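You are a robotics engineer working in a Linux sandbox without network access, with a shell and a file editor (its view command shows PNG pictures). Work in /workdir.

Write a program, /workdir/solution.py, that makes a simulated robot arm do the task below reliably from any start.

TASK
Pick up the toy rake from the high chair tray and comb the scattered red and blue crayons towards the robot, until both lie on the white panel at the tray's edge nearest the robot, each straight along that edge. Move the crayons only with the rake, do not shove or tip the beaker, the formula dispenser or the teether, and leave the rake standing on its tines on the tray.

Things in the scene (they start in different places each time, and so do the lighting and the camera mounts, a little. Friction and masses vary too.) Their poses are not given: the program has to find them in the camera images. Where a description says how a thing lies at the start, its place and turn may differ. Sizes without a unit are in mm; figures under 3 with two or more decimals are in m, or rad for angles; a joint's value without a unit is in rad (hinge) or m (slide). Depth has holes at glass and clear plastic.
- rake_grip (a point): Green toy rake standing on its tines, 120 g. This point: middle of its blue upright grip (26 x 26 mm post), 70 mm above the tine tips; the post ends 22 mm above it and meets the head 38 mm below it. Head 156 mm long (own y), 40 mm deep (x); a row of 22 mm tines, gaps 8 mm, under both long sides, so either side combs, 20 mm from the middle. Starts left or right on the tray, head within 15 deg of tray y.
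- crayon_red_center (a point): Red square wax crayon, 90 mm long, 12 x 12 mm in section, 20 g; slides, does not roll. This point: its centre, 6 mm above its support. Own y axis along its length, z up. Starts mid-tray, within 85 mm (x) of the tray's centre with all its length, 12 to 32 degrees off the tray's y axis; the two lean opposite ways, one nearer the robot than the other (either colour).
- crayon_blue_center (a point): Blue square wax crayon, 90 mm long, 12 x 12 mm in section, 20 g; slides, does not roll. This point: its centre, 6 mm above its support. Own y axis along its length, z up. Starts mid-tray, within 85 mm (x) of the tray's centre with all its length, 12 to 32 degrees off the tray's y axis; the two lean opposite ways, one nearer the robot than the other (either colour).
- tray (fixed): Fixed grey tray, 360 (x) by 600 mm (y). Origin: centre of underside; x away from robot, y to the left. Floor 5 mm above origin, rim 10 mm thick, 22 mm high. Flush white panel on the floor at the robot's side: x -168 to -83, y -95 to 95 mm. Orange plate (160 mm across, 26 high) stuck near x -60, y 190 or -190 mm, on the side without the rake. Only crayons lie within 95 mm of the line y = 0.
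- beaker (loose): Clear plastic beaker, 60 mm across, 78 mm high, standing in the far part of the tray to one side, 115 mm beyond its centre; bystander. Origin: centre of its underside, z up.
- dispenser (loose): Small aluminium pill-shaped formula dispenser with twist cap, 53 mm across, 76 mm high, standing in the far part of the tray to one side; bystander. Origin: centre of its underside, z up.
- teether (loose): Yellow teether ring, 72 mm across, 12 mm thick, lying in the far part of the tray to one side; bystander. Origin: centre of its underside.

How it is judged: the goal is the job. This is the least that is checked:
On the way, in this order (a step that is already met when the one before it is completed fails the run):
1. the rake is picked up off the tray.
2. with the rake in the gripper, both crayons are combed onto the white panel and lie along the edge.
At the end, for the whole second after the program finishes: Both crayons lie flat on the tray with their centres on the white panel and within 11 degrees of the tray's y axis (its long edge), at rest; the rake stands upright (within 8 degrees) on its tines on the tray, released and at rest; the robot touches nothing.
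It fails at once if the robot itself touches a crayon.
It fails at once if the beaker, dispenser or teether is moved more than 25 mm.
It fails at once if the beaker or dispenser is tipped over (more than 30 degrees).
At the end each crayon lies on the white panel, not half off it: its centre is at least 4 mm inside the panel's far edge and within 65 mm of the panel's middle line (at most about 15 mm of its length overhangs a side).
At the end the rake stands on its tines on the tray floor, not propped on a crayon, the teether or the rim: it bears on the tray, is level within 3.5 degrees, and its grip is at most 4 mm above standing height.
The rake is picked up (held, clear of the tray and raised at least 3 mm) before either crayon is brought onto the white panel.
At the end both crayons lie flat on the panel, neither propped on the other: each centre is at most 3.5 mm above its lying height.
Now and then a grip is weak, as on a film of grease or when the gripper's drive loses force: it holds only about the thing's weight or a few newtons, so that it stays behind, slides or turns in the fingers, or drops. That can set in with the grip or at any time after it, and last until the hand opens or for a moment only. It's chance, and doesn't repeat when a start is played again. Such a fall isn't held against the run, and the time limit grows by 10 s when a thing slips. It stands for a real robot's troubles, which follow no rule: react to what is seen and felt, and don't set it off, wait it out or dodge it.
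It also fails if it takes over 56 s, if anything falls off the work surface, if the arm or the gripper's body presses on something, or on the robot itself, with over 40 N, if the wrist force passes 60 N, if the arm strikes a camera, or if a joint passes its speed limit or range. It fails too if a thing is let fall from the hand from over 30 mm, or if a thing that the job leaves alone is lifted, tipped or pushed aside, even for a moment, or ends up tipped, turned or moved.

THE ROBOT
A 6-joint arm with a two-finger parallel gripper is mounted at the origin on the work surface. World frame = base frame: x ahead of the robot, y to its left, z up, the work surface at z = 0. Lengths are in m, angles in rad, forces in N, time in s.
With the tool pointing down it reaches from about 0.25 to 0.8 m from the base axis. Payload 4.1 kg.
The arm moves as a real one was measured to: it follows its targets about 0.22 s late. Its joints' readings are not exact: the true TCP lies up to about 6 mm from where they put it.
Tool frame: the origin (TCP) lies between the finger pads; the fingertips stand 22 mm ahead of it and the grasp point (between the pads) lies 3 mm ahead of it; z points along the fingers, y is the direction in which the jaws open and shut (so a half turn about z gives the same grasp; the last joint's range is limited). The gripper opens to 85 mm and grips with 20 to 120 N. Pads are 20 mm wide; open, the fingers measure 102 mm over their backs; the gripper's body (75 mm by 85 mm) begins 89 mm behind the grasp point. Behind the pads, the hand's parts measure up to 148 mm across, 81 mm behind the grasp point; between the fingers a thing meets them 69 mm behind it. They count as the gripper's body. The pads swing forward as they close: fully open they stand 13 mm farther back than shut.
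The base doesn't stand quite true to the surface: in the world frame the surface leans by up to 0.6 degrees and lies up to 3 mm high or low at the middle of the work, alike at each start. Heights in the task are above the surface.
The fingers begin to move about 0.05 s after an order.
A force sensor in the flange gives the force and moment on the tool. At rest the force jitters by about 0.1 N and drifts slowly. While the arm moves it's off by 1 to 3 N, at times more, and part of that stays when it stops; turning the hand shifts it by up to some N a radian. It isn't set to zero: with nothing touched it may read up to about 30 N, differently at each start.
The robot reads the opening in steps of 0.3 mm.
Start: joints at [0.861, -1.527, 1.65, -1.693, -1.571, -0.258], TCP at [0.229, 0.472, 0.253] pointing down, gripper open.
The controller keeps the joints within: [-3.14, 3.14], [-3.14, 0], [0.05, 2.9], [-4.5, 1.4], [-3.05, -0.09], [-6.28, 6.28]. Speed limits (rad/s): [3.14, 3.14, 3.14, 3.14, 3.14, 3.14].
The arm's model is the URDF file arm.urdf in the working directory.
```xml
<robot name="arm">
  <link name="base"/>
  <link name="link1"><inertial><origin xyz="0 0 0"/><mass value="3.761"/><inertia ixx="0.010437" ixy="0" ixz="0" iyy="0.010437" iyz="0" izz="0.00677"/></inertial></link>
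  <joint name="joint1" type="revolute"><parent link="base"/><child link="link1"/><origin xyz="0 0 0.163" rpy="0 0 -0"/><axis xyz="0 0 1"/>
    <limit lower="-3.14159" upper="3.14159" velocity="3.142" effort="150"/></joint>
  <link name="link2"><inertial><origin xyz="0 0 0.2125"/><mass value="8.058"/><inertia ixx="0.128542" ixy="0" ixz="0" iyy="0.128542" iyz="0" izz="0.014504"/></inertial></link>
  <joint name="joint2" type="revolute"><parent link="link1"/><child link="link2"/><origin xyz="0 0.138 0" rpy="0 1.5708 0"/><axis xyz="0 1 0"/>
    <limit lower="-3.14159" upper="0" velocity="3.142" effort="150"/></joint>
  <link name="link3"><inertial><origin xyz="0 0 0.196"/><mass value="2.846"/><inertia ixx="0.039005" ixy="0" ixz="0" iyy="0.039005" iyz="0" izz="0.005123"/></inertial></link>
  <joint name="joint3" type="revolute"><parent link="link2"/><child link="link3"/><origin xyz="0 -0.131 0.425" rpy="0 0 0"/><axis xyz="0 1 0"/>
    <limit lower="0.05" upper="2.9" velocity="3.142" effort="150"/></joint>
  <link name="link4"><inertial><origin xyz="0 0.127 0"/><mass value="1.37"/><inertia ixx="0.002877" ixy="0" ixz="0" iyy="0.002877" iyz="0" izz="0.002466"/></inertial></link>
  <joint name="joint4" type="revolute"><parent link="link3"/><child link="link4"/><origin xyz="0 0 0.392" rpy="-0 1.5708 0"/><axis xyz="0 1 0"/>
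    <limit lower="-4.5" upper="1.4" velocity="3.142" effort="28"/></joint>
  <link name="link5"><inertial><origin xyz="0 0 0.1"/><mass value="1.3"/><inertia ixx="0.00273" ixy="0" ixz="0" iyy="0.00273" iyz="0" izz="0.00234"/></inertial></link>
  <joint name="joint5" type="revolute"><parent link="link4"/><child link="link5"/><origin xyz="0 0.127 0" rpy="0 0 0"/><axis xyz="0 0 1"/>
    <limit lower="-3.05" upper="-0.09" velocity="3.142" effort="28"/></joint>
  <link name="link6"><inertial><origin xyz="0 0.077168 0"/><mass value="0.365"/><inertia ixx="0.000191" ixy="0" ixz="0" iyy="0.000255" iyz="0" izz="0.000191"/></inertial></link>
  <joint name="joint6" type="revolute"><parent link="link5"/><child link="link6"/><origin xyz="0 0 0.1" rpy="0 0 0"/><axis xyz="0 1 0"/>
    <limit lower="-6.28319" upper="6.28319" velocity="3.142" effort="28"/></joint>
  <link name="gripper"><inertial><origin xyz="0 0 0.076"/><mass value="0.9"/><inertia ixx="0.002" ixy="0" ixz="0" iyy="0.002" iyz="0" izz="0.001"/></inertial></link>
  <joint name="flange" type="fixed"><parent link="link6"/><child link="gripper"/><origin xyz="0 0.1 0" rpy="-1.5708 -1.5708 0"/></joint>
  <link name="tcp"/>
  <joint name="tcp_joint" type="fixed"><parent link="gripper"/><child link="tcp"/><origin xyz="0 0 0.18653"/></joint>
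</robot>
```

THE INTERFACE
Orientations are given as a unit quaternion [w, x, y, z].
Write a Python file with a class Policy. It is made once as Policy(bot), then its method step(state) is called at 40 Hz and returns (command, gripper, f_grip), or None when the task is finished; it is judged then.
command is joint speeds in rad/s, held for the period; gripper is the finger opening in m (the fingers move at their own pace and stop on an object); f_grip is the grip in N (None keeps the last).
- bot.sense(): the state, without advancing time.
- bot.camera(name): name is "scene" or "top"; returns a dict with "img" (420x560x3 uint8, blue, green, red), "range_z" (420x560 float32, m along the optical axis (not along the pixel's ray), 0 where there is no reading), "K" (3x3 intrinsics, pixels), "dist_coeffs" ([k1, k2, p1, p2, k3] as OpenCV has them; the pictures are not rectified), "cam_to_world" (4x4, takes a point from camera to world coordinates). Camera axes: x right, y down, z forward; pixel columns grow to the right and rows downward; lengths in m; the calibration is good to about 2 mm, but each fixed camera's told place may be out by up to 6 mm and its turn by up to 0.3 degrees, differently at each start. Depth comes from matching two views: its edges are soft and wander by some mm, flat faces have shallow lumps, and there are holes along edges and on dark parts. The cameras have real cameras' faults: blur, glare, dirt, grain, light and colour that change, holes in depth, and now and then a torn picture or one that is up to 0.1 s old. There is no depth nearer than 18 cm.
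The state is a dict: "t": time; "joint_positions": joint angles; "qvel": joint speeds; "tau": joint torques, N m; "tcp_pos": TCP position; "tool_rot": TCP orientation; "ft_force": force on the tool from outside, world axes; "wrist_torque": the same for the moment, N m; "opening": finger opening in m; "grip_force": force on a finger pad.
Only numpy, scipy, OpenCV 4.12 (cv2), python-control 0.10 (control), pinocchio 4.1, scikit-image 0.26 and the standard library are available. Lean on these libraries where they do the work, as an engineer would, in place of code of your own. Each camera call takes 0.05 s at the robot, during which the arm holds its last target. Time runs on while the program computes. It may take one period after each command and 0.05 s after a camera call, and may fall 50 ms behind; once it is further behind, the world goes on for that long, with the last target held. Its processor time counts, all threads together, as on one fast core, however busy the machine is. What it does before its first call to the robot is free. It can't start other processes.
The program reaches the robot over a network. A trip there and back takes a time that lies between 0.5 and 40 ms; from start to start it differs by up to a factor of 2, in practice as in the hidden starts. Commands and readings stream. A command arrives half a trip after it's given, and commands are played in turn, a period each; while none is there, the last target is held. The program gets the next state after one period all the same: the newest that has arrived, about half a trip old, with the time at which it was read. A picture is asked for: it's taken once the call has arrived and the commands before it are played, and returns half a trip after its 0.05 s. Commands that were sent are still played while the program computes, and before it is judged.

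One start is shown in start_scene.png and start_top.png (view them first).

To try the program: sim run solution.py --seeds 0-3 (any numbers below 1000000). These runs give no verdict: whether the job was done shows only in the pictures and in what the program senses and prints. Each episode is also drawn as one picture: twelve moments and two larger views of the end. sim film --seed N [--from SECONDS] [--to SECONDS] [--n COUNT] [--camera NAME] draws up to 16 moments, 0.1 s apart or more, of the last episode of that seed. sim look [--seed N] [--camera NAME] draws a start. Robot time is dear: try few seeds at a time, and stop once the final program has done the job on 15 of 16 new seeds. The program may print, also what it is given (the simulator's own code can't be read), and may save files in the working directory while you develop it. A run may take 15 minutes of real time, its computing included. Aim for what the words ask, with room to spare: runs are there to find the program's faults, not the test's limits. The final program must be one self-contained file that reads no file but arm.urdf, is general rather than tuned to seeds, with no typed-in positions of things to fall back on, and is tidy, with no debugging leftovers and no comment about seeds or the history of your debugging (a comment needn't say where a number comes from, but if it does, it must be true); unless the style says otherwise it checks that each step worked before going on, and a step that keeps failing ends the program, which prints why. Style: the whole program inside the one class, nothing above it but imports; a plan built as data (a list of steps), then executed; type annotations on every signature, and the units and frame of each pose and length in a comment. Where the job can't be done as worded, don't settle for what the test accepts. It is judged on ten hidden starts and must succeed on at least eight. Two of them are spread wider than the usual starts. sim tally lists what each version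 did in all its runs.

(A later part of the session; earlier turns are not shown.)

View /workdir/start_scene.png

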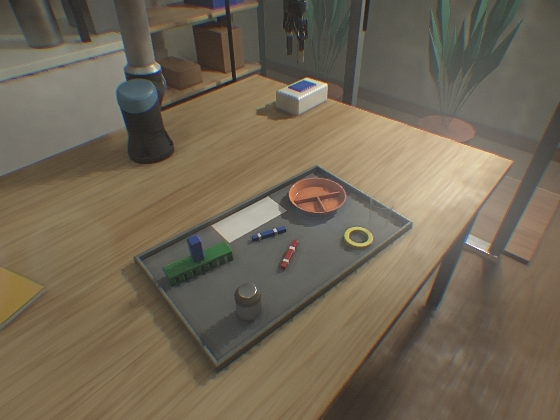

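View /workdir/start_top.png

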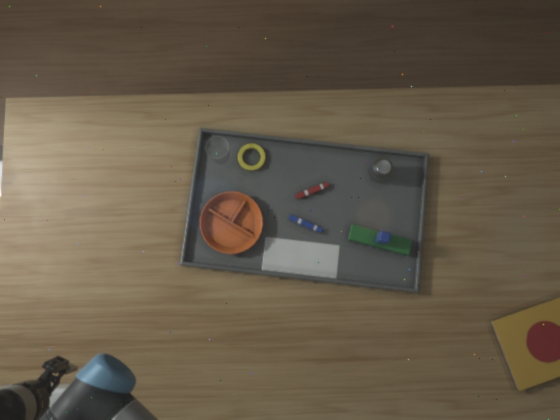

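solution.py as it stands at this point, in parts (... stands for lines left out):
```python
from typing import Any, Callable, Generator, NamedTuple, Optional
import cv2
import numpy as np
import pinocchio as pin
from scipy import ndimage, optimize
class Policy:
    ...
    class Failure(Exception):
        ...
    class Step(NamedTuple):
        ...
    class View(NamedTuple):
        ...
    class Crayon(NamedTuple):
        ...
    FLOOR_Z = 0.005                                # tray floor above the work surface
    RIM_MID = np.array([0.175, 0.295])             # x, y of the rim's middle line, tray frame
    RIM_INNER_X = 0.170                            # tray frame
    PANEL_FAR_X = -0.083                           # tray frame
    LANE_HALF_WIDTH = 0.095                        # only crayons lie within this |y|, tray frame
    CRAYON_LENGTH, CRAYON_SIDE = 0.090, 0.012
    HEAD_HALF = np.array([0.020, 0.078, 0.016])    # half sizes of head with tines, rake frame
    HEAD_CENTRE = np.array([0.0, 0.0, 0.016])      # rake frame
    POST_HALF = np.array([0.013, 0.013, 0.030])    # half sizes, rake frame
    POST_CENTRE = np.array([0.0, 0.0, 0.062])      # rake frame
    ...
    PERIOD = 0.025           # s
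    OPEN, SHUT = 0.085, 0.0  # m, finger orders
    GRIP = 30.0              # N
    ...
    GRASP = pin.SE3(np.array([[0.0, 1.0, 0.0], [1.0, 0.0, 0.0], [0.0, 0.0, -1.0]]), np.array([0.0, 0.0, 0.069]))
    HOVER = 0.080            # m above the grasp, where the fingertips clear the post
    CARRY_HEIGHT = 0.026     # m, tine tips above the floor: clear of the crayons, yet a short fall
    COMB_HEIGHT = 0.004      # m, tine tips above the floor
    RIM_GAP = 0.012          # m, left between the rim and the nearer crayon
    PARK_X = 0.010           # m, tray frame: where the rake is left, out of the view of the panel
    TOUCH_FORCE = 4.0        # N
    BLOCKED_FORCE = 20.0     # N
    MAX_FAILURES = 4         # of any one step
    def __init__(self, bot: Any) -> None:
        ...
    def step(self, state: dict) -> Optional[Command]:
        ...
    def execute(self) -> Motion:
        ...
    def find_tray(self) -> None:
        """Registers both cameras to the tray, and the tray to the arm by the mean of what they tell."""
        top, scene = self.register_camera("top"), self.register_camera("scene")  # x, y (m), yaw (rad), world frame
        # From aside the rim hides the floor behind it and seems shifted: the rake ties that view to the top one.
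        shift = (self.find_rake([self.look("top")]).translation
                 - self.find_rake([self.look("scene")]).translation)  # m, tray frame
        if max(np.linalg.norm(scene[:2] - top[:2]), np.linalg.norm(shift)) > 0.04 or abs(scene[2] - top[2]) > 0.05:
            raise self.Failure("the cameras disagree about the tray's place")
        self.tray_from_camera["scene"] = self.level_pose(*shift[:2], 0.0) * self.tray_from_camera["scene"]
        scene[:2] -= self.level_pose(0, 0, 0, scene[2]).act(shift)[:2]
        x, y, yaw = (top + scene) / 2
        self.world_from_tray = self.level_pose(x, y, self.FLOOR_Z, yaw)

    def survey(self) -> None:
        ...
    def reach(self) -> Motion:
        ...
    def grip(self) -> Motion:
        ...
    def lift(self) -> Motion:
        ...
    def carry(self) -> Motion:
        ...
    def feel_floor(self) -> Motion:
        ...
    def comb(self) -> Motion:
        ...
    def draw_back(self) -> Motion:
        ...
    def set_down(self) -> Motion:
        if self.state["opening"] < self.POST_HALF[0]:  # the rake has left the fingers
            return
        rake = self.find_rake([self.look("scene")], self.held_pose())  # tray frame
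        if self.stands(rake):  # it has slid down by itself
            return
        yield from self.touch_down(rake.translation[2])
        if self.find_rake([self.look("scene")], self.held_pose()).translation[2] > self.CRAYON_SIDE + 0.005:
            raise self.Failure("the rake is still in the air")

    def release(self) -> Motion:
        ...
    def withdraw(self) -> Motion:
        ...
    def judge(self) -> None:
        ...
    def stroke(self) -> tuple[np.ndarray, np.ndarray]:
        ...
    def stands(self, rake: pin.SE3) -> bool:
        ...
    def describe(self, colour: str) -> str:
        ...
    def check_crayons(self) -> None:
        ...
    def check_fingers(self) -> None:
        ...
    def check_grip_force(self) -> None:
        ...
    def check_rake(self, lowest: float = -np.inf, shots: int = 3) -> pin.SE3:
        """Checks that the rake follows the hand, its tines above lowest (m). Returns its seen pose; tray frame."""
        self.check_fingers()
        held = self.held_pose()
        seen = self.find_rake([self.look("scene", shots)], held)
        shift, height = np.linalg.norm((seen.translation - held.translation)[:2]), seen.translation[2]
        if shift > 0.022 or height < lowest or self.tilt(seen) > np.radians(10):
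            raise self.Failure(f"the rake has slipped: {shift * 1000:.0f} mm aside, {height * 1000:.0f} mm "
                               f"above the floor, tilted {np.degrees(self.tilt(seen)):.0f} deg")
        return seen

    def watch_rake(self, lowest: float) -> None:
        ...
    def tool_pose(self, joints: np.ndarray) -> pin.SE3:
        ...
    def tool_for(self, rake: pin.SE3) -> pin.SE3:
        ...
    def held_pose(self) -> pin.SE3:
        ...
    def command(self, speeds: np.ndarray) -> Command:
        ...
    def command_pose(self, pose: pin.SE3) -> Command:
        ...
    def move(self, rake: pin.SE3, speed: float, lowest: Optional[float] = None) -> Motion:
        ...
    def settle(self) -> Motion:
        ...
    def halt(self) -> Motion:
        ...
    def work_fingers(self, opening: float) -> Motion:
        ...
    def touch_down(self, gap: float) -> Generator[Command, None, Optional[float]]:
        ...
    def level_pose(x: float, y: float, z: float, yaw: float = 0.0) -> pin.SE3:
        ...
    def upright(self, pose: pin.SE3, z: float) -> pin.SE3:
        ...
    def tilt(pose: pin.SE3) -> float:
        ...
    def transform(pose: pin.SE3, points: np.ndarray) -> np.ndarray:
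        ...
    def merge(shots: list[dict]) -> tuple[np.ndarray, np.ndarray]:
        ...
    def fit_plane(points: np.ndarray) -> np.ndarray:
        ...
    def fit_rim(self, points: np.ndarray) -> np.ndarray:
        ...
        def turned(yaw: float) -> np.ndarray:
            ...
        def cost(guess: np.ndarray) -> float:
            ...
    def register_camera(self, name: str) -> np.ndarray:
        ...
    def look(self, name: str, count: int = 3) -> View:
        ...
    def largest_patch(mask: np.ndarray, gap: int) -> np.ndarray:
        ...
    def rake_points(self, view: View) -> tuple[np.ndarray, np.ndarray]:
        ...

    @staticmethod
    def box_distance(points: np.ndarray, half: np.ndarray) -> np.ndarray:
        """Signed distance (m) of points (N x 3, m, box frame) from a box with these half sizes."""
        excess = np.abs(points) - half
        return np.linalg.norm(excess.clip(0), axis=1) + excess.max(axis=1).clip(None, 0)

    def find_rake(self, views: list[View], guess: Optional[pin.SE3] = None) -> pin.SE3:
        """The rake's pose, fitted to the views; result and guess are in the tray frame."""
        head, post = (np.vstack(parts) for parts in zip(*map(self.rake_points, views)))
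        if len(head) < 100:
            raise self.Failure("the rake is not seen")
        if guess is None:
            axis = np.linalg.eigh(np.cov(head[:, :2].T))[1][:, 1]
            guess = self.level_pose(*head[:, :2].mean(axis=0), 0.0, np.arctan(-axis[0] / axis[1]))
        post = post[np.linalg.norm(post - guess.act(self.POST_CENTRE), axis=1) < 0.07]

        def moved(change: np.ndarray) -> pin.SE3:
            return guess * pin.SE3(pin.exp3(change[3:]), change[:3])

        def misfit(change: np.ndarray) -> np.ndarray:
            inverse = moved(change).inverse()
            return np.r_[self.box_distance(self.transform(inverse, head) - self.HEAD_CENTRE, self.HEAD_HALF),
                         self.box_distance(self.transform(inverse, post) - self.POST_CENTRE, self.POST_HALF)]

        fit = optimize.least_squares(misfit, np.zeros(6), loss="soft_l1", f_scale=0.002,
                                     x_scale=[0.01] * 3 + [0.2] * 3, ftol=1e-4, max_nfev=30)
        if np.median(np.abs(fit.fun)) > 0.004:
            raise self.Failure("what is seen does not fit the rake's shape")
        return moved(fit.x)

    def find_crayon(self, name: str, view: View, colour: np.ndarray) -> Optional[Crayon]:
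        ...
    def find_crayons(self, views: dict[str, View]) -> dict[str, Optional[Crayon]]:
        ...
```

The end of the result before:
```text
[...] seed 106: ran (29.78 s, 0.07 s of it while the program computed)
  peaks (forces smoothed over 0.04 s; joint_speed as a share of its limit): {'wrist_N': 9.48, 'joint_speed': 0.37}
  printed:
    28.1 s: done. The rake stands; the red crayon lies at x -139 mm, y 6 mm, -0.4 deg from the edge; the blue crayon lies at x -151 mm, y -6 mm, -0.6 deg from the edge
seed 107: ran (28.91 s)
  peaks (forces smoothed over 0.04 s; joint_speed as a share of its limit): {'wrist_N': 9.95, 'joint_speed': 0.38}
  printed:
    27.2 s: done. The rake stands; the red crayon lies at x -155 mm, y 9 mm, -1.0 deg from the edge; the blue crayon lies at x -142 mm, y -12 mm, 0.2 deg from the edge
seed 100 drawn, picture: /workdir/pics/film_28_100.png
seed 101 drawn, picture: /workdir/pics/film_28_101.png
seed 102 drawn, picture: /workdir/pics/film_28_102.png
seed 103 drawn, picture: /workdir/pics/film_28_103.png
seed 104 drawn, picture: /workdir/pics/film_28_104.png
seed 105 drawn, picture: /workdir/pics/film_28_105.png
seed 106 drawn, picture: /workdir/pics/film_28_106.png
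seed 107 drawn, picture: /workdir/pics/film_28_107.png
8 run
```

```bash
cd /workdir; sim film --seed 100 --from 7.5 --to 10.5 --n 12; sim film --seed 102 --from 4 --to 8 --n 8
```

View /workdir/pics/film_28_100.png

View /workdir/pics/film_28_102.png

```text
picture: /workdir/pics/part_1_100.png
picture: /workdir/pics/part_2_102.png
```

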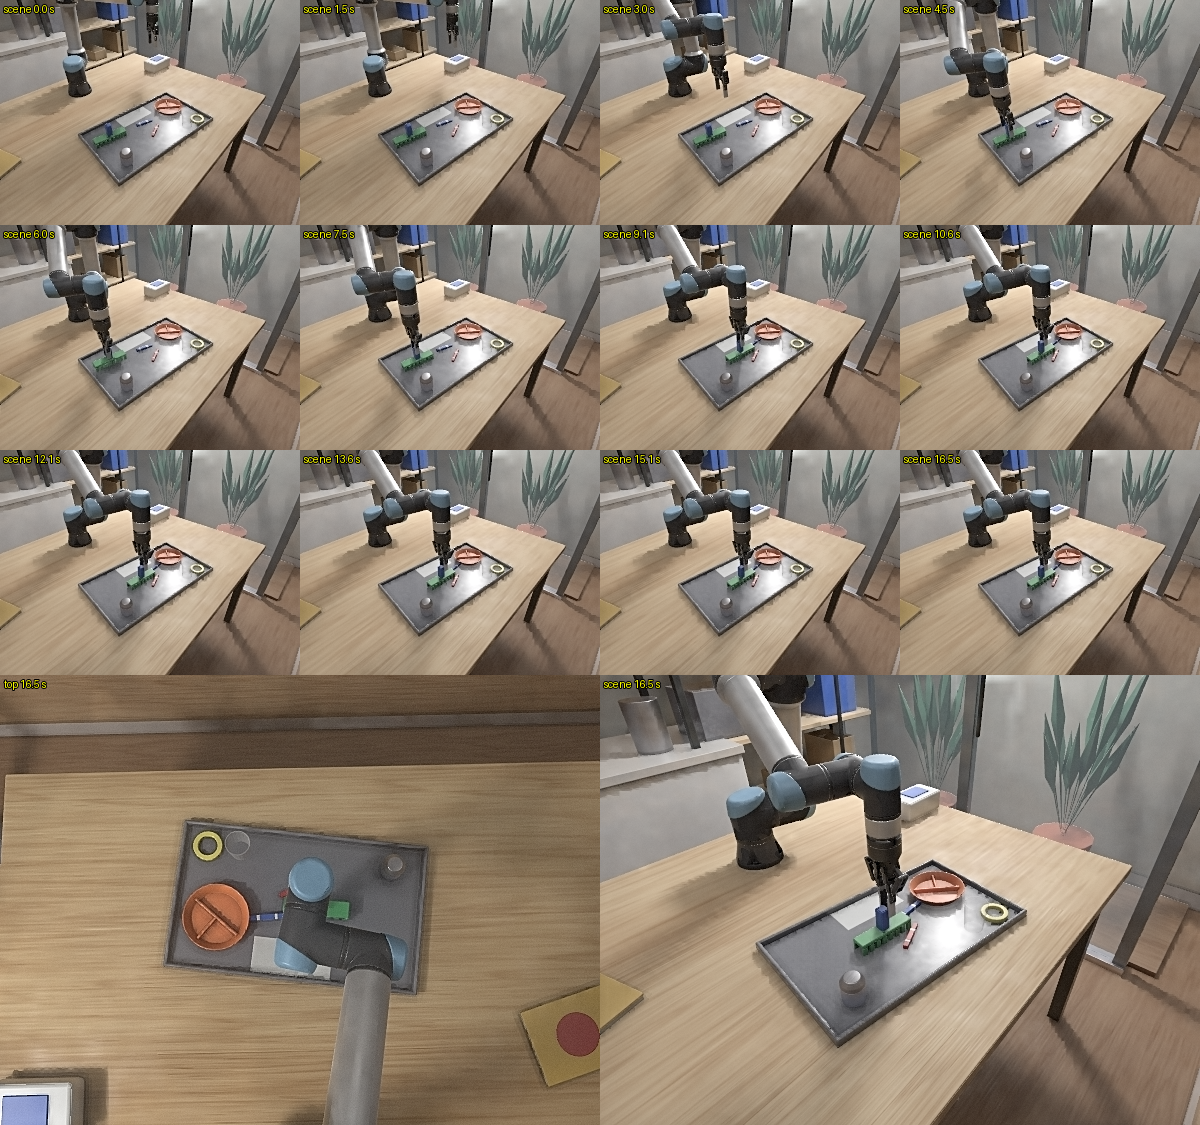

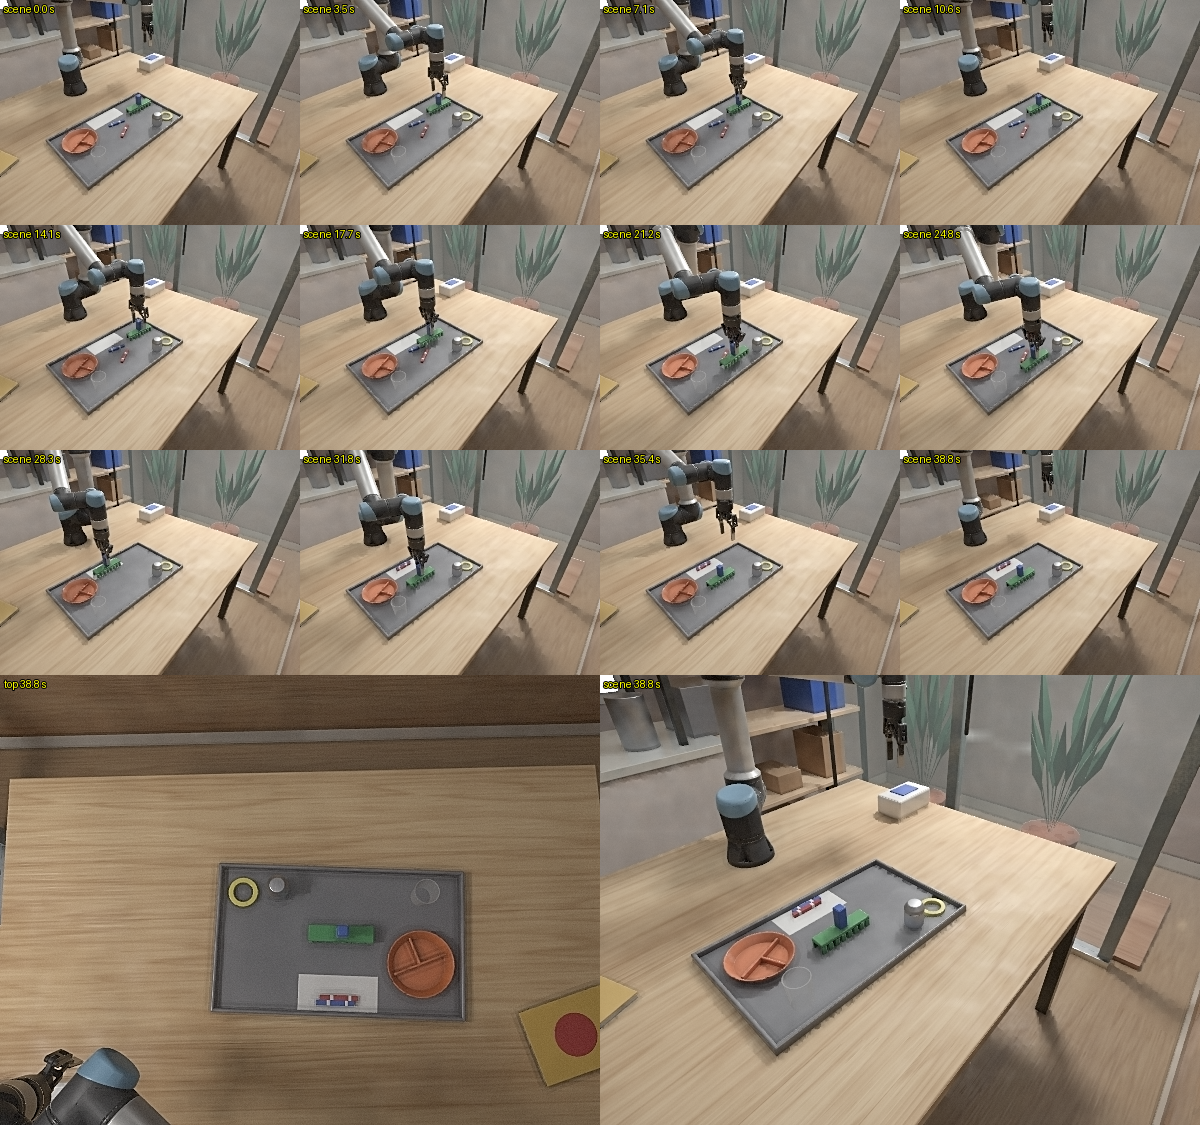

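View /workdir/pics/part_1_100.png

```bash
cd /workdir; cat > t2.py <<'E'
import pickle,numpy as np,pinocchio as pin
from solution import Policy
np.set_printoptions(precision=1,suppress=True,linewidth=200)
class B:
    def __init__(s,d): s.d=d;s.i=0
    def sense(s): return s.d['st']
    def camera(s,n): s.i+=1;return s.d[n][s.i%3]
for k in range(8):
    p=Policy(B(pickle.load(open(f'data/c{k}.pkl','rb'))));p.find_tray();p.survey();o=[]
    for dz in(0,.01,.02,.026):
        try:o.append(p.find_rake([p.look('scene',1)],p.upright(p.rake,dz)).translation[2]*1e3)
        except p.Failure:o.append(np.nan)
    print(k,np.array(o))
E
python3 t2.py
```

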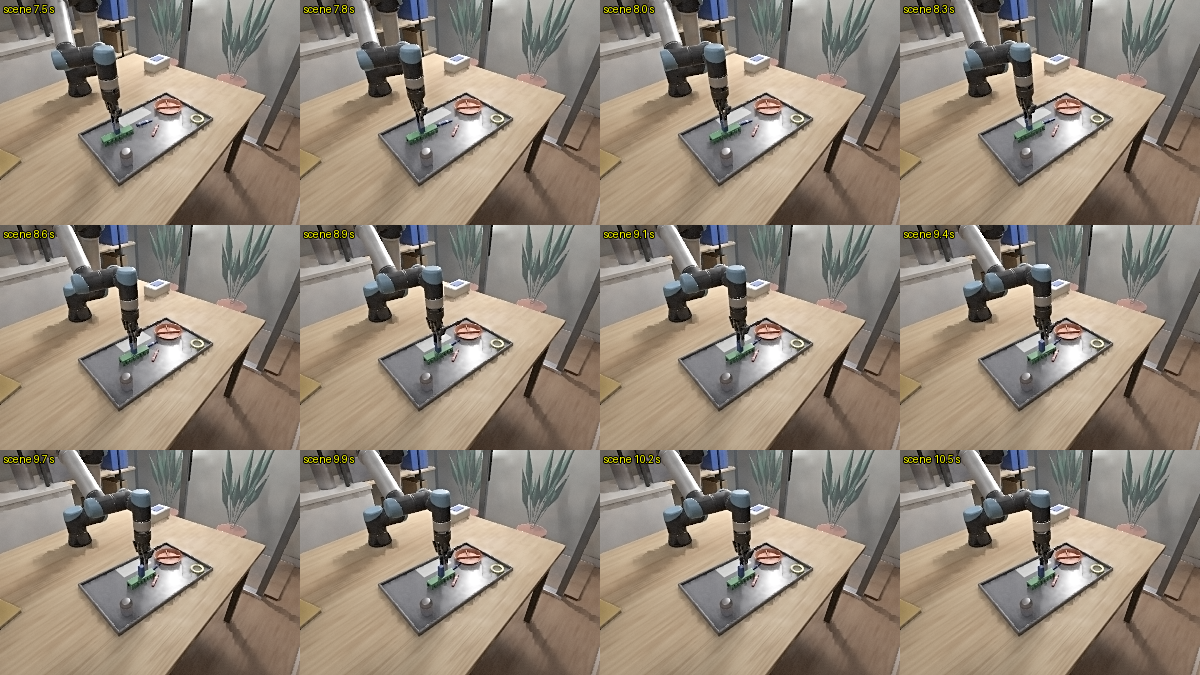

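```text
0 [-1.  -1.9 28.9 30.5]
1 [-1.4 -0.9 29.  29.6]
2 [-1.   0.3 28.3 28.7]
3 [0.1 1.4 0.3 0.1]
4 [-0.7 -1.8 26.  26.3]
5 [0.9 0.9 0.8 nan]
6 [-1.1 -0.6 29.1 29.1]
7 [-1.3 -1.  28.1 27.8]
```

```bash
cd /workdir; python3 - <<'E'
s=open('solution.py').read()
def rep(a,b,n=1):
    global s
    assert s.count(a)==n,a
    s=s.replace(a,b)
rep('''views: list[View], guess: Optional[pin.SE3] = None) -> pin.SE3:
        """The rake's pose, fitted to the views; result and guess are in the tray frame."""''','''views: list[View]) -> pin.SE3:
        """The rake's pose (tray frame), fitted to the views alone, whatever the hand is thought to hold."""''')
rep('''        if guess is None:
            axis = np.linalg.eigh(np.cov(head[:, :2].T))[1][:, 1]
            guess = self.level_pose(*head[:, :2].mean(axis=0), 0.0, np.arctan(-axis[0] / axis[1]))
''','''        axis = np.linalg.eigh(np.cov(head[:, :2].T))[1][:, 1]
        tips = np.percentile(head[:, 2], 75) - 2 * self.HEAD_HALF[2]  # m; most of what is seen is the head's top
        guess = self.level_pose(*head[:, :2].mean(axis=0), tips, np.arctan(-axis[0] / axis[1]))  # tray frame
''')
rep('[self.look("scene")], self.held_pose())','[self.look("scene")])',2)
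rep('[self.look("scene", shots)], held)','[self.look("scene", shots)])')
open('solution.py','w').write(s)
w=open('wrap.txt').read()
w=w.replace("find_rake(s,v,g=None)","find_rake(s,v)").replace("r=super().find_rake(v,g)","g=s.held_pose();r=super().find_rake(v)")
open('wrap.txt','w').write(w)
E
mk(){ (cat solution.py wrap.txt; sed "s/COND/$2/" inj.txt) > inj$1.py; sim run inj$1.py --seeds $1 > inj$1.log 2>&1; cat inj$1.log; }
mk 100 "s.cur[:4]=='carr' and abs(y)<.145"; mk 102 "s.cur[:4]=='lift'"; mk 14 "s.cur[:4]=='carr' and abs(y)<.12";
```

```text
seed 100: ran (41.08 s)
  peaks (forces smoothed over 0.04 s; joint_speed as a share of its limit): {'wrist_N': 7.99, 'joint_speed': 0.35}
  printed:
    0.00 survey rake [ -55.  -194.3   -0.9    0.4    0.1   -7.1] [40.6  6.6 31.5] [-40.2   1.2 -12.3]
    INJECT 7.65 -0.03661549688656088 -0.13973410200357858 0.025877126848357856
    7.8 s: 'carry it behind the crayons' failed: the rake has slipped: 5 mm aside, -0 mm above the floor, tilted 1 deg
    12.40 survey rake [ -31.8 -126.5   -0.6   -0.5   -0.1   -3.8] [40.5  6.6 31.7] [-39.9   1.  -12.4]
    12.4 s: 'judge the result' failed: the red crayon lies at x 41 mm, y 7 mm, 31.7 deg from the edge
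    32.99 draw b rake [ -31.8 -126.5   -0.6   -0.5   -0.1   -3.8] [-133.7   -1.     0.8] [-151.5   -7.     2.8]
    39.39 survey rake [11.3  0.5 -1.9 -0.1 -0.1 -0.2] [-138.8    5.2    0. ] [-152.2    1.2   -0.6]
    39.4 s: done. The rake stands; the red crayon lies at x -139 mm, y 5 mm, 0.0 deg from the edge; the blue crayon lies at x -152 mm, y 1 mm, -0.6 deg from the edge
    find@0.0 survey@0.0 reach@0.0 grip@4.8 lift@5.4 carry@6.4 set@8.3 release@8.3 withdraw@9.1 survey@12.4 judge@12.4 reach@13.2 grip@16.7 lift@17.3 carry@18.3 feel@22.6 <-0.2> comb@26.7 draw@30.8 set@33.0 <-0.1> release@35.2 withdraw@36.1 survey@39.4 judge@39.4
       lift [-0.4 -3.8 -1.6 -0.7 -2.2 -0.9] [ 4.1  1.2 -1.1 -0.4 -1.8  0.4]
       carry [ -2.5 -23.1 -26.1  -0.8  -5.3  -1.2] [ 3.   2.4 -0.1  1.6  4.7  2.1]
       feel [-1.1 -4.2 -1.5  0.  -0.7 -1.7] [ 1.  -3.9 -0.7  0.4  2.3 -1.1]
       comb [-2.3 -3.6 -2.4 -0.7 -3.9 -2.1] [1.3 1.9 0.  1.9 2.2 0.6]
       draw [-1.8 -1.8 -1.9 -0.  -3.1 -1.1] [ 3.1  1.2 -0.3  1.3  3.2 -0.4]
       set [ -0.5  -3.7 -26.3   0.2  -1.5  -0.3] [ 0.7  1.3 -1.   0.8  0.2  0.7]
    grip 0.0 33.08870315551758 green [433.    0.2] log 5952_199
seed 100 drawn, picture: /workdir/pics/film_29_100.png
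1 run
seed 102: ran (38.27 s)
  peaks (forces smoothed over 0.04 s; joint_speed as a share of its limit): {'wrist_N': 10.58, 'joint_speed': 0.38}
  printed:
    0.00 survey rake [-58.2 189.1  -1.    0.5   1.7  -5.1] [34.7  3.6 30.1] [-40.9  12.6 -13.9]
    INJECT 4.7333 -0.0579948405330174 0.18907658902340904 0.00019380215388357935
    5.8 s: 'lift the rake' failed: the rake has slipped: 1 mm aside, -1 mm above the floor, tilted 2 deg
    9.89 survey rake [-56.2 189.5  -1.    0.5   0.7  -4.8] [34.8  3.6 30. ] [-40.9  12.3 -13.6]
    9.9 s: 'judge the result' failed: the red crayon lies at x 35 mm, y 4 mm, 30.0 deg from the edge
    30.38 draw b rake [-56.2 189.5  -1.    0.5   0.7  -4.8] [-133.8   -4.9    1.2] [-154.     5.7   -0.6]
    36.58 survey rake [11.7 -2.2 -1.5 -0.2 -0.6 -0.2] [-137.8   -0.8   -0.6] [-150.     7.6    0.3]
    36.6 s: done. The rake stands; the red crayon lies at x -138 mm, y -1 mm, -0.6 deg from the edge; the blue crayon lies at x -150 mm, y 8 mm, 0.3 deg from the edge
    find@0.0 survey@0.0 reach@0.0 grip@4.1 lift@4.7 set@6.3 release@6.3 withdraw@7.1 survey@9.9 judge@9.9 reach@10.7 grip@13.7 lift@14.3 carry@15.3 feel@20.2 <0.8> comb@24.2 draw@28.2 set@30.4 <-0.0> release@32.4 withdraw@33.2 survey@36.6 judge@36.6
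       lift [ -0.2  -2.4 -26.6  -0.3   1.   -2.8] [ 0.1  0.7 -1.   0.7  2.2  0. ]
       carry [-2.3 -4.6 -1.4 -1.1 -1.6 -2.6] [ 2.  -1.9  0.8  1.4  3.8  2. ]
       feel [-0.8 -3.9 -1.2 -0.  -1.4  0.1] [ 0.  -2.7 -0.1  0.8  0.8  0.2]
       comb [-2.6 -4.7 -0.8 -1.  -2.6 -1.2] [ 0.7 -1.4  1.6  1.5  1.9  1.4]
       draw [-0.9 -5.5 -1.1 -1.1 -1.1 -1.2] [ 1.6 -2.5  0.5  1.   2.   1.1]
       set [  0.1  -2.1 -26.5  -0.2  -1.5  -0.3] [ 1.  -0.3  1.   1.1  2.3  0.4]
    grip 0.0 33.30881059169769 green [516.    0.4] log 5154_-750
seed 102 drawn, picture: /workdir/pics/film_30_102.png
1 run
seed 14: ran (43.5 s, 0.05 s of it while the program computed)
  peaks (forces smoothed over 0.04 s; joint_speed as a share of its limit): {'wrist_N': 9.07, 'joint_speed': 0.41}
  printed:
    0.00 survey rake [ -56.2 -189.1    0.1    0.1    1.1  -12.8] [43.2 13.4 16.9] [-37.2  -3.5 -22.8]
    INJECT 7.7333 -0.03713580932574848 -0.11688534502846282 0.025882903261024423
    7.9 s: 'carry it behind the crayons' failed: the rake has slipped: 2 mm aside, 5 mm above the floor, tilted 5 deg
    15.20 survey rake [ -32.3 -107.     6.2   -0.4   19.9   -6.1] [43.2 13.4 17.1] [-37.3  -2.3 -24.2]
    15.2 s: 'judge the result' failed: the red crayon lies at x 43 mm, y 13 mm, 17.1 deg from the edge
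    35.49 draw b rake [ -32.3 -107.     6.2   -0.4   19.9   -6.1] [-134.1    3.5    3. ] [-154.7  -12.9    8.4]
    35.5 s: 'draw back' failed: the blue crayon lies at x -155 mm, y -13 mm, 8.4 deg from the edge
    41.84 survey rake [ 8.9  3.5 -0.2  0.1  1.8  0.2] [-142.     8.8    0.1] [-155.3   -7.2   -0.2]
    41.8 s: done. The rake stands; the red crayon lies at x -142 mm, y 9 mm, 0.1 deg from the edge; the blue crayon lies at x -155 mm, y -7 mm, -0.2 deg from the edge
    find@0.0 survey@0.0 reach@0.0 grip@4.6 lift@5.2 carry@6.2 set@8.4 <None> release@11.3 withdraw@12.0 survey@15.2 judge@15.2 reach@15.9 grip@19.3 lift@19.9 carry@21.2 feel@25.2 <-1.7> comb@29.3 draw@33.3 set@36.0 <-0.1> release@38.0 withdraw@38.7 survey@41.8 judge@41.8
       lift [-2.8  0.4 -1.2 -0.9 -1.1 -0.7] [ 2.7  1.8 -0.1  0.6  1.2 -0.6]
       carry [ -1.4  -1.9 -21.3  -1.5  -2.9  -1.6] [2.9 4.3 2.9 4.8 3.1 2.1]
       feel [ 1.7  3.1  0.8  0.6 -0.   0.2] [2.4 5.  1.6 2.3 0.3 0.8]
       comb [-1.7  1.3 -0.9  0.1 -5.4 -1.7] [3.1 6.  2.1 2.2 0.9 0.9]
       draw [-0.6  0.8 -0.6  1.  -3.9 -0.4] [3.9 5.  0.8 2.3 0.8 1.6]
       set [ -0.8  -2.7 -20.1   0.9  -1.9  -0.6] [1.9 5.8 0.2 5.3 3.1 0.8]
    grip 0.0 34.60447669029236 green [531.    0.5] log 5054_685
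seed 14 drawn, picture: /workdir/pics/film_31_14.png
1 run
```

```bash
cd /workdir; python3 - <<'E'
import pickle,numpy as np
np.set_printoptions(precision=1,suppress=True,linewidth=200)
L,R=pickle.load(open('data/r5952_199.pkl','rb'))
for t,c,g,r in R:
    if c[:4] in('carr','feel','lift'):print(f'{t:.2f}',c[:5],g[:3],r-g)
E
```

```text
6.36 lift  [ -54.9 -194.3   25.6] [ 4.1  1.2 -1.1 -0.4 -2.2  0.4]
6.70 carry [ -50.9 -194.7   25.9] [-0.8  2.4 -1.3 -0.6 -0.8  0.8]
6.92 carry [ -49.8 -190.4   25.9] [-1.4  1.8 -1.2  0.2  0.4 -0.2]
7.13 carry [ -46.4 -177.5   25.9] [ 1.3 -2.6 -2.  -0.7 -3.8  0.4]
7.35 carry [ -42.4 -162.1   25.9] [ 0.4 -1.2 -1.9 -0.3 -5.3  0.5]
7.57 carry [ -38.3 -146.3   25.9] [-0.1 -2.5 -1.  -0.6 -1.4  1.6]
7.78 carry [ -34.2 -130.7   25.9] [  2.4  -1.2 -18.7   0.8  -3.9   2.1]
7.84 carry [ -32.7 -125.5   26.1] [ -2.5  -4.4 -26.1   0.1   1.4   0.8]
18.31 lift  [ -31.8 -126.5   25.6] [-0.4 -3.8 -1.6 -0.7 -1.8 -0.9]
18.65 carry [ -31.9 -126.4   25.9] [-1.  -3.2 -2.1 -0.5 -1.7  0.1]
18.87 carry [ -30.8 -122.2   25.9] [-0.4 -4.8 -1.1 -0.6 -0.5 -0.9]
19.08 carry [ -27.5 -109.2   25.9] [ 0.5 -1.5 -2.2 -0.3 -2.7  0. ]
19.30 carry [-23.7 -93.7  25.9] [ 0.1 -0.2 -1.7  0.7 -2.  -1.2]
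19.52 carry [-19.7 -77.8  25.9] [ 1.5 -1.5 -2.2 -0.2 -4.4 -0.7]
19.73 carry [-15.8 -62.3  25.9] [ 0.  -0.7 -1.3  0.4 -2.4 -1. ]
19.94 carry [-11.8 -46.   25.9] [-0.6 -1.4 -1.5 -0.  -1.1 -0.4]
20.16 carry [ -7.8 -30.   25.9] [-0.1 -1.  -1.7  0.3 -1.  -0.2]
20.37 carry [ -3.9 -14.5  25.9] [ 0.5  2.  -1.7  1.3 -3.   0.1]
20.66 carry [-0.5 -0.8 25.9] [-1.3  2.1 -0.1  1.1  2.4 -0.5]
20.88 carry [ 4.3  0.8 25.9] [ -1.2 -14.6  -0.6   1.6   4.7  -0.3]
21.09 carry [17.5  1.  25.9] [ 3.   1.2 -1.1  0.8 -1.9 -0.6]
21.31 carry [33.3  1.1 25.9] [ 0.4 -3.2 -1.  -0.1  0.2 -0.1]
21.52 carry [49.4  1.  25.9] [ 0.4 -3.8 -1.2 -0.3  0.7 -0.4]
21.74 carry [65.7  1.  25.9] [ 0.3 -3.2 -1.3 -0.8 -0.8 -0.2]
21.96 carry [81.9  1.  25.9] [ 1.4 -2.2 -0.8 -0.5 -1.  -0.6]
22.17 carry [97.3  1.  25.9] [ -1.3 -23.1  -1.4   0.6  -4.3   0.7]
22.23 carry [101.2   1.   25.9] [-0.1 -3.6 -0.9  0.2 -0.2  0.3]
22.62 feel  [107.8   1.   25.8] [-1.1 -4.2 -0.7  0.   2.3 -1.1]
26.17 feel  [108.2   1.    0. ] [ 1.  -3.9 -1.5  0.4 -0.7 -1.7]
```

```bash
cd /workdir; python3 - <<'E'
s=open('solution.py').read()
a="        if shift > 0.022 or height"
assert a in s
s=s.replace(a,"        # Glare can hide an end of the head, so the shift is rough; the fingers tell of a rake that slides out.\n        if shift > 0.045 or height")
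s=s.replace("seen.translation[2]\n        # Glare","seen.translation[2]  # m\n        # Glare")
open('solution.py','w').write(s)
E
sim run solution.py --seeds 200-207
```

```text
seed 200: ran (29.13 s)
  peaks (forces smoothed over 0.04 s; joint_speed as a share of its limit): {'wrist_N': 8.7, 'joint_speed': 0.37}
  printed:
    27.5 s: done. The rake stands; the red crayon lies at x -152 mm, y 3 mm, -0.7 deg from the edge; the blue crayon lies at x -139 mm, y 1 mm, -0.3 deg from the edge
seed 201: ran (29.5 s, 0.17 s of it while the program computed)
  peaks (forces smoothed over 0.04 s; joint_speed as a share of its limit): {'wrist_N': 9.24, 'joint_speed': 0.42}
  printed:
    27.8 s: done. The rake stands; the red crayon lies at x -140 mm, y -7 mm, -0.7 deg from the edge; the blue crayon lies at x -152 mm, y 7 mm, -0.1 deg from the edge
seed 202: ran (28.21 s, 0.09 s of it while the program computed)
  peaks (forces smoothed over 0.04 s; joint_speed as a share of its limit): {'wrist_N': 9.27, 'joint_speed': 0.49}
  printed:
    26.5 s: done. The rake stands; the red crayon lies at x -140 mm, y 4 mm, 0.5 deg from the edge; the blue crayon lies at x -153 mm, y -4 mm, 0.3 deg from the edge
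seed 203: ran (29.82 s, 0.11 s of it while the program computed)
  peaks (forces smoothed over 0.04 s; joint_speed as a share of its limit): {'wrist_N': 6.7, 'joint_speed': 0.33}
  printed:
    28.1 s: done. The rake stands; the red crayon lies at x -139 mm, y 9 mm, 0.8 deg from the edge; the blue crayon lies at x -152 mm, y -7 mm, 1.0 deg from the edge
seed 204: ran (29.44 s, 0.05 s of it while the program computed)
  peaks (forces smoothed over 0.04 s; joint_speed as a share of its limit): {'wrist_N': 8.03, 'joint_speed': 0.33}
  printed:
    21.2 s: 'draw back' failed: the blue crayon lies at x -160 mm, y -11 mm, 7.9 deg from the edge
    27.7 s: done. The rake stands; the red crayon lies at x -142 mm, y 6 mm, 0.8 deg from the edge; the blue crayon lies at x -156 mm, y -8 mm, 0.8 deg from the edge
seed 205: ran (30.27 s, 0.12 s of it while the program computed)
  peaks (forces smoothed over 0.04 s; joint_speed as a share of its limit): {'wrist_N': 5.94, 'joint_speed': 0.39}
  printed:
    28.6 s: done. The rake stands; the red crayon lies at x -140 mm, y 2 mm, -0.5 deg from the edge; the blue crayon lies at x -153 mm, y 9 mm, -0.8 deg from the edge
seed 206: ran (28.85 s, 0.16 s of it while the program computed)
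  peaks (forces smoothed over 0.04 s; joint_speed as a share of its limit): {'wrist_N': 7.14, 'joint_speed': 0.37}
  printed:
    27.2 s: done. The rake stands; the red crayon lies at x -141 mm, y -1 mm, -0.4 deg from the edge; the blue crayon lies at x -153 mm, y 8 mm, 0.4 deg from the edge
seed 207: ran (30.18 s, 0.15 s of it while the program computed)
  peaks (forces smoothed over 0.04 s; joint_speed as a share of its limit): {'wrist_N': 7.74, 'joint_speed': 0.38}
  printed:
    21.6 s: 'draw back' failed: the red crayon lies at x -158 mm, y -11 mm, 9.9 deg from the edge
    28.5 s: done. The rake stands; the red crayon lies at x -154 mm, y -5 mm, 0.5 deg from the edge; the blue crayon lies at x -140 mm, y -2 mm, -0.6 deg from the edge
seed 200 drawn, picture: /workdir/pics/film_39_200.png
seed 201 drawn, picture: /workdir/pics/film_39_201.png
seed 202 drawn, picture: /workdir/pics/film_39_202.png
seed 203 drawn, picture: /workdir/pics/film_39_203.png
seed 204 drawn, picture: /workdir/pics/film_39_204.png
seed 205 drawn, picture: /workdir/pics/film_39_205.png
seed 206 drawn, picture: /workdir/pics/film_39_206.png
seed 207 drawn, picture: /workdir/pics/film_39_207.png
8 run
```

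```bash
cd /workdir; sim run solution.py --seeds 208-215 | grep -v drawn; python3 - <<'E'
import cv2,glob,numpy as np
t=[]
for s in range(200,216):
    im=cv2.imread(sorted(glob.glob(f'pics/film_*_{s}.png'))[-1])
    a=cv2.resize(im[675+90:675+390,110:510],(480,360));cv2.putText(a,str(s),(5,22),0,.8,(0,255,255),2);t.append(a)
cv2.imwrite('o.png',np.vstack([np.hstack(t[i:i+4]) for i in range(0,16,4)]))
E
sim tally
```

View /workdir/o.png

```text
seed 208: ran (28.45 s, 0.06 s of it while the program computed)
  peaks (forces smoothed over 0.04 s; joint_speed as a share of its limit): {'wrist_N': 8.89, 'joint_speed': 0.46}
  printed:
    26.8 s: done. The rake stands; the red crayon lies at x -141 mm, y -10 mm, -0.4 deg from the edge; the blue crayon lies at x -154 mm, y 14 mm, 0.4 deg from the edge
seed 209: ran (28.81 s, 0.07 s of it while the program computed)
  peaks (forces smoothed over 0.04 s; joint_speed as a share of its limit): {'wrist_N': 8.73, 'joint_speed': 0.39}
  printed:
    27.1 s: done. The rake stands; the red crayon lies at x -154 mm, y 13 mm, -0.3 deg from the edge; the blue crayon lies at x -140 mm, y -14 mm, -0.9 deg from the edge
seed 210: ran (28.8 s, 0.06 s of it while the program computed)
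  peaks (forces smoothed over 0.04 s; joint_speed as a share of its limit): {'wrist_N': 7.18, 'joint_speed': 0.42}
  printed:
    27.1 s: done. The rake stands; the red crayon lies at x -141 mm, y 9 mm, -0.7 deg from the edge; the blue crayon lies at x -153 mm, y 3 mm, -0.8 deg from the edge
seed 211: ran (30.2 s, 0.05 s of it while the program computed)
  peaks (forces smoothed over 0.04 s; joint_speed as a share of its limit): {'wrist_N': 8.64, 'joint_speed': 0.37}
  printed:
    28.5 s: done. The rake stands; the red crayon lies at x -156 mm, y -3 mm, -0.2 deg from the edge; the blue crayon lies at x -142 mm, y 0 mm, -0.1 deg from the edge
seed 212: ran (28.61 s, 0.05 s of it while the program computed)
  peaks (forces smoothed over 0.04 s; joint_speed as a share of its limit): {'wrist_N': 7.0, 'joint_speed': 0.5}
  printed:
    26.9 s: done. The rake stands; the red crayon lies at x -143 mm, y 2 mm, -0.1 deg from the edge; the blue crayon lies at x -157 mm, y -7 mm, -0.2 deg from the edge
seed 213: ran (29.87 s)
  peaks (forces smoothed over 0.04 s; joint_speed as a share of its limit): {'wrist_N': 6.41, 'joint_speed': 0.39}
  printed:
    28.2 s: done. The rake stands; the red crayon lies at x -140 mm, y 11 mm, 0.6 deg from the edge; the blue crayon lies at x -152 mm, y -8 mm, 0.9 deg from the edge
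seed 214: ran (36.85 s)
  peaks (forces smoothed over 0.04 s; joint_speed as a share of its limit): {'wrist_N': 11.87, 'joint_speed': 0.43}
  printed:
    5.3 s: 'lift the rake' failed: the rake has slipped: 2 mm aside, 1 mm above the floor, tilted 2 deg
    9.2 s: 'judge the result' failed: the red crayon lies at x -38 mm, y 1 mm, 14.6 deg from the edge
    35.2 s: done. The rake stands; the red crayon lies at x -151 mm, y 1 mm, 0.4 deg from the edge; the blue crayon lies at x -138 mm, y 4 mm, 0.6 deg from the edge
seed 215: ran (29.16 s, 0.05 s of it while the program computed)
  peaks (forces smoothed over 0.04 s; joint_speed as a share of its limit): {'wrist_N': 7.98, 'joint_speed': 0.4}
  printed:
    27.5 s: done. The rake stands; the red crayon lies at x -149 mm, y 10 mm, -1.0 deg from the edge; the blue crayon lies at x -136 mm, y 2 mm, -0.6 deg from the edge
8 run
version 1, cap.py: 8 runs, on seeds 0-7; peak wrist force 0 N, highest fall 0 mm, largest shift of a thing to be left alone 0 mm
version 2, dev.py: 2 runs, on seeds 0-1; peak wrist force 11 N, highest fall 0 mm, largest shift of a thing to be left alone 0 mm
version 3, dev.py: 6 runs, on seeds 2-7; peak wrist force 21 N, highest fall 0 mm, largest shift of a thing to be left alone 0 mm
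version 4, inj10.py: 1 runs, on seeds 10; peak wrist force 9 N, highest fall 8 mm, largest shift of a thing to be left alone 0 mm
version 5, inj11.py: 1 runs, on seeds 11; peak wrist force 6 N, highest fall 3 mm, largest shift of a thing to be left alone 0 mm
version 6, inj12.py: 1 runs, on seeds 12; peak wrist force 8 N, highest fall 2 mm, largest shift of a thing to be left alone 0 mm
version 7, inj13.py: 1 runs, on seeds 13; peak wrist force 8 N, highest fall 0 mm, largest shift of a thing to be left alone 0 mm
version 8, solution.py: 8 runs, on seeds 100-107; peak wrist force 31 N, highest fall 0 mm, largest shift of a thing to be left alone 0 mm
version 9, inj100.py: 1 runs, on seeds 100; peak wrist force 8 N, highest fall 16 mm, largest shift of a thing to be left alone 0 mm
version 10, inj102.py: 1 runs, on seeds 102; peak wrist force 11 N, highest fall 0 mm, largest shift of a thing to be left alone 0 mm
version 11, inj14.py: 1 runs, on seeds 14; peak wrist force 9 N, highest fall 8 mm, largest shift of a thing to be left alone 0 mm
version 12, solution.py as it stands: 16 runs, on seeds 200-215; peak wrist force 12 N, highest fall 0 mm, largest shift of a thing to be left alone 0 mm
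```

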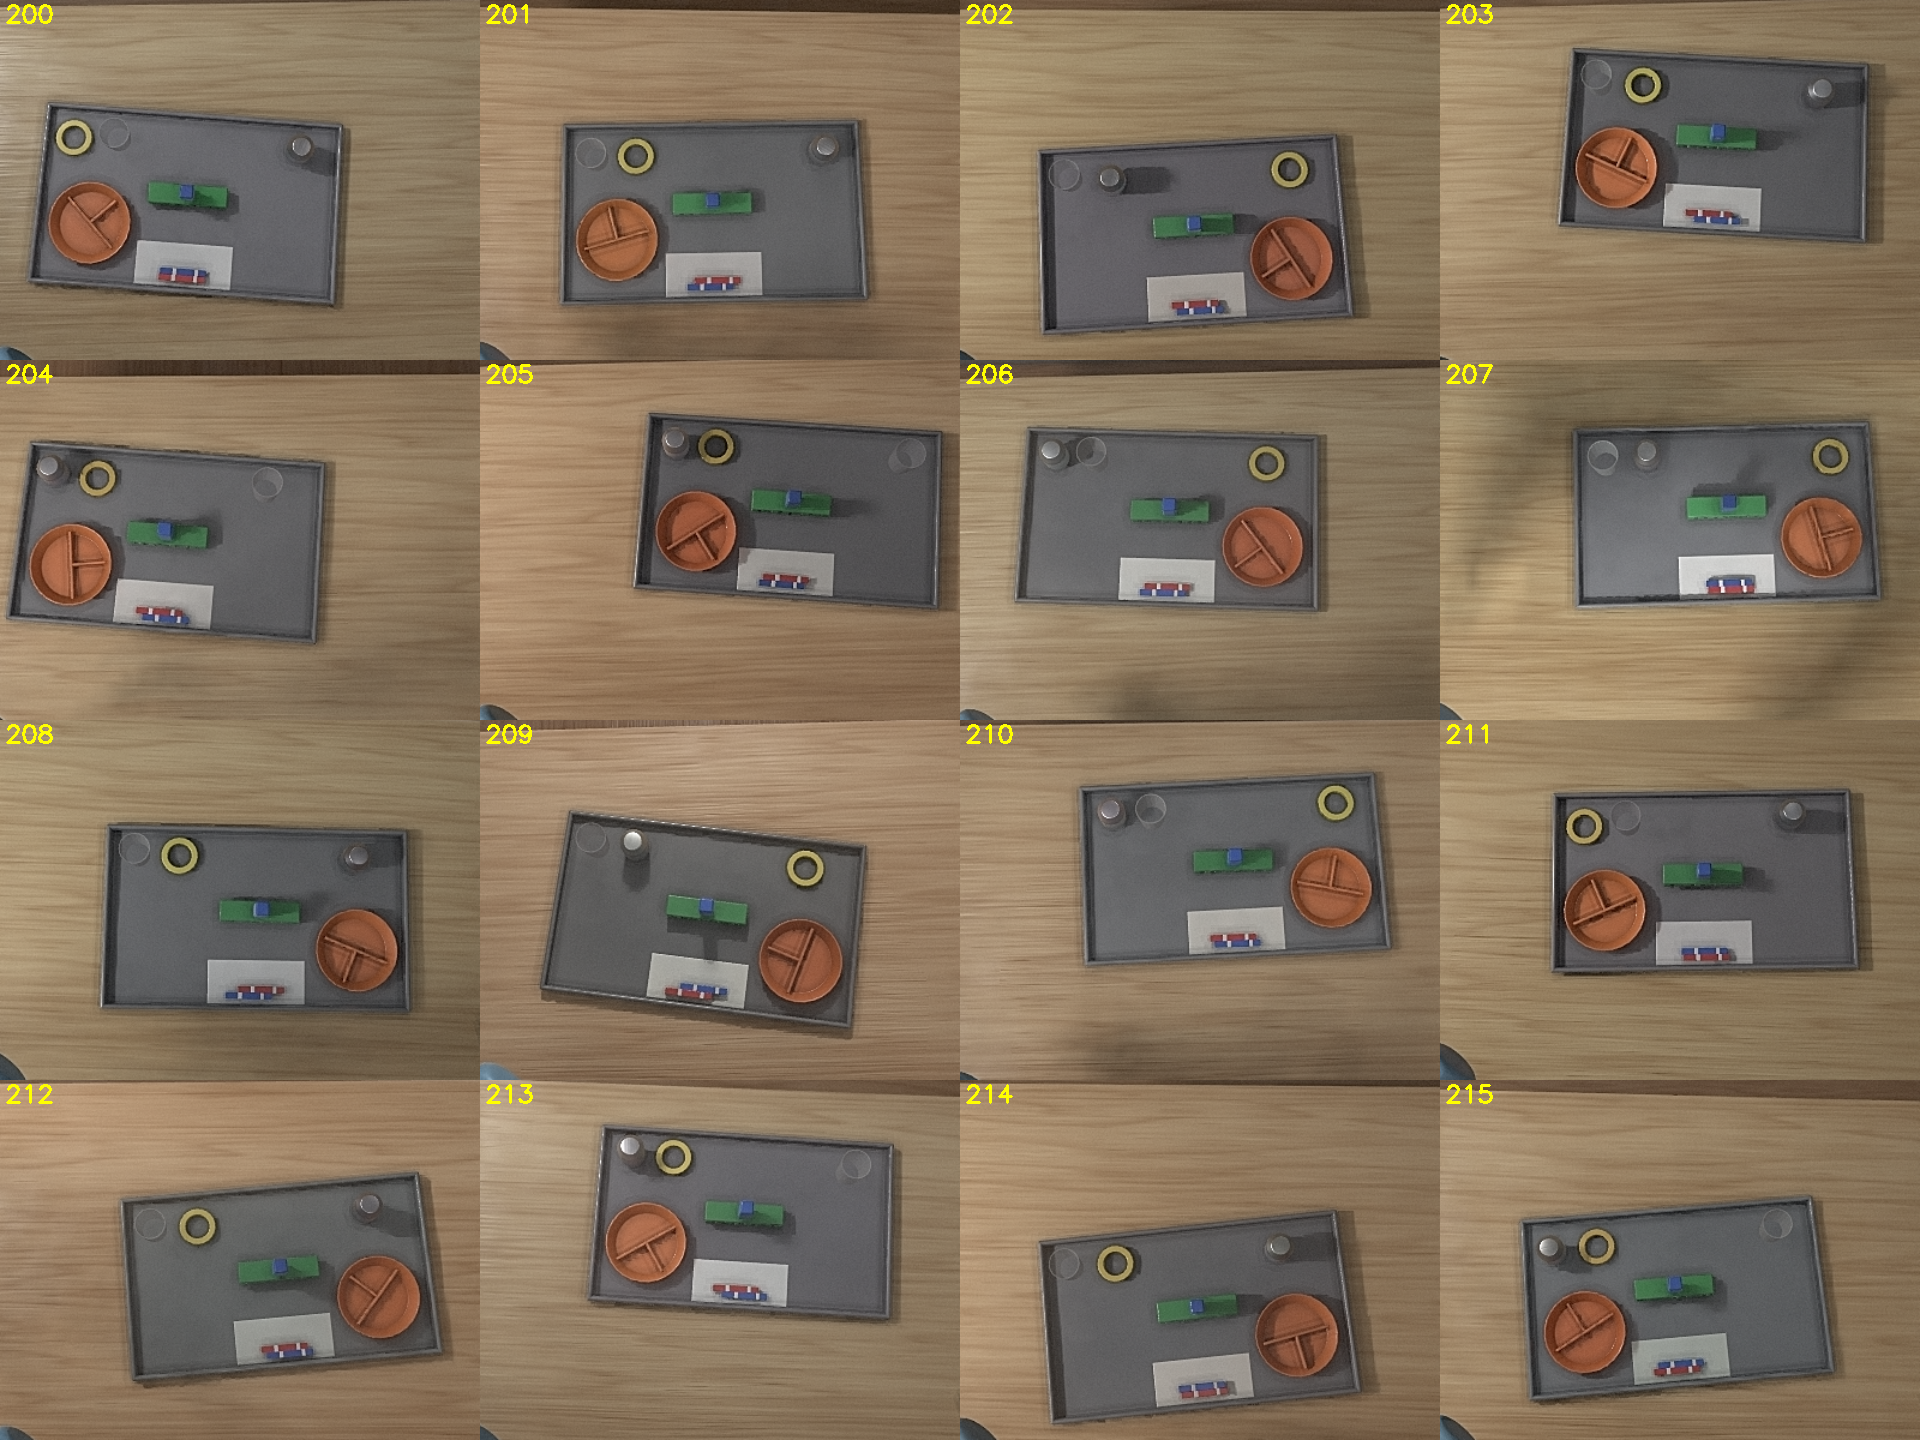

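```bash
cd /workdir; rm -rf cap.py dev.py inj* wrap.txt t.py t2.py v.py o*.png data __pycache__; ls; grep -n -i -E "seed|debug|dbg|lambda|self\.log|print\(" solution.py
```

```text
arm.urdf
pics
solution.py
start_scene.png
start_top.png
121:                print(f"{self.state['t']:.1f} s: '{step.name}' failed: {failure}")
125:                    print(f"Giving up: '{step.name}' failed {self.MAX_FAILURES} times, last because {failure}.")
128:        print(f"{self.state['t']:.1f} s: done. The rake stands;", "; ".join(map(self.describe, self.crayons)))
```

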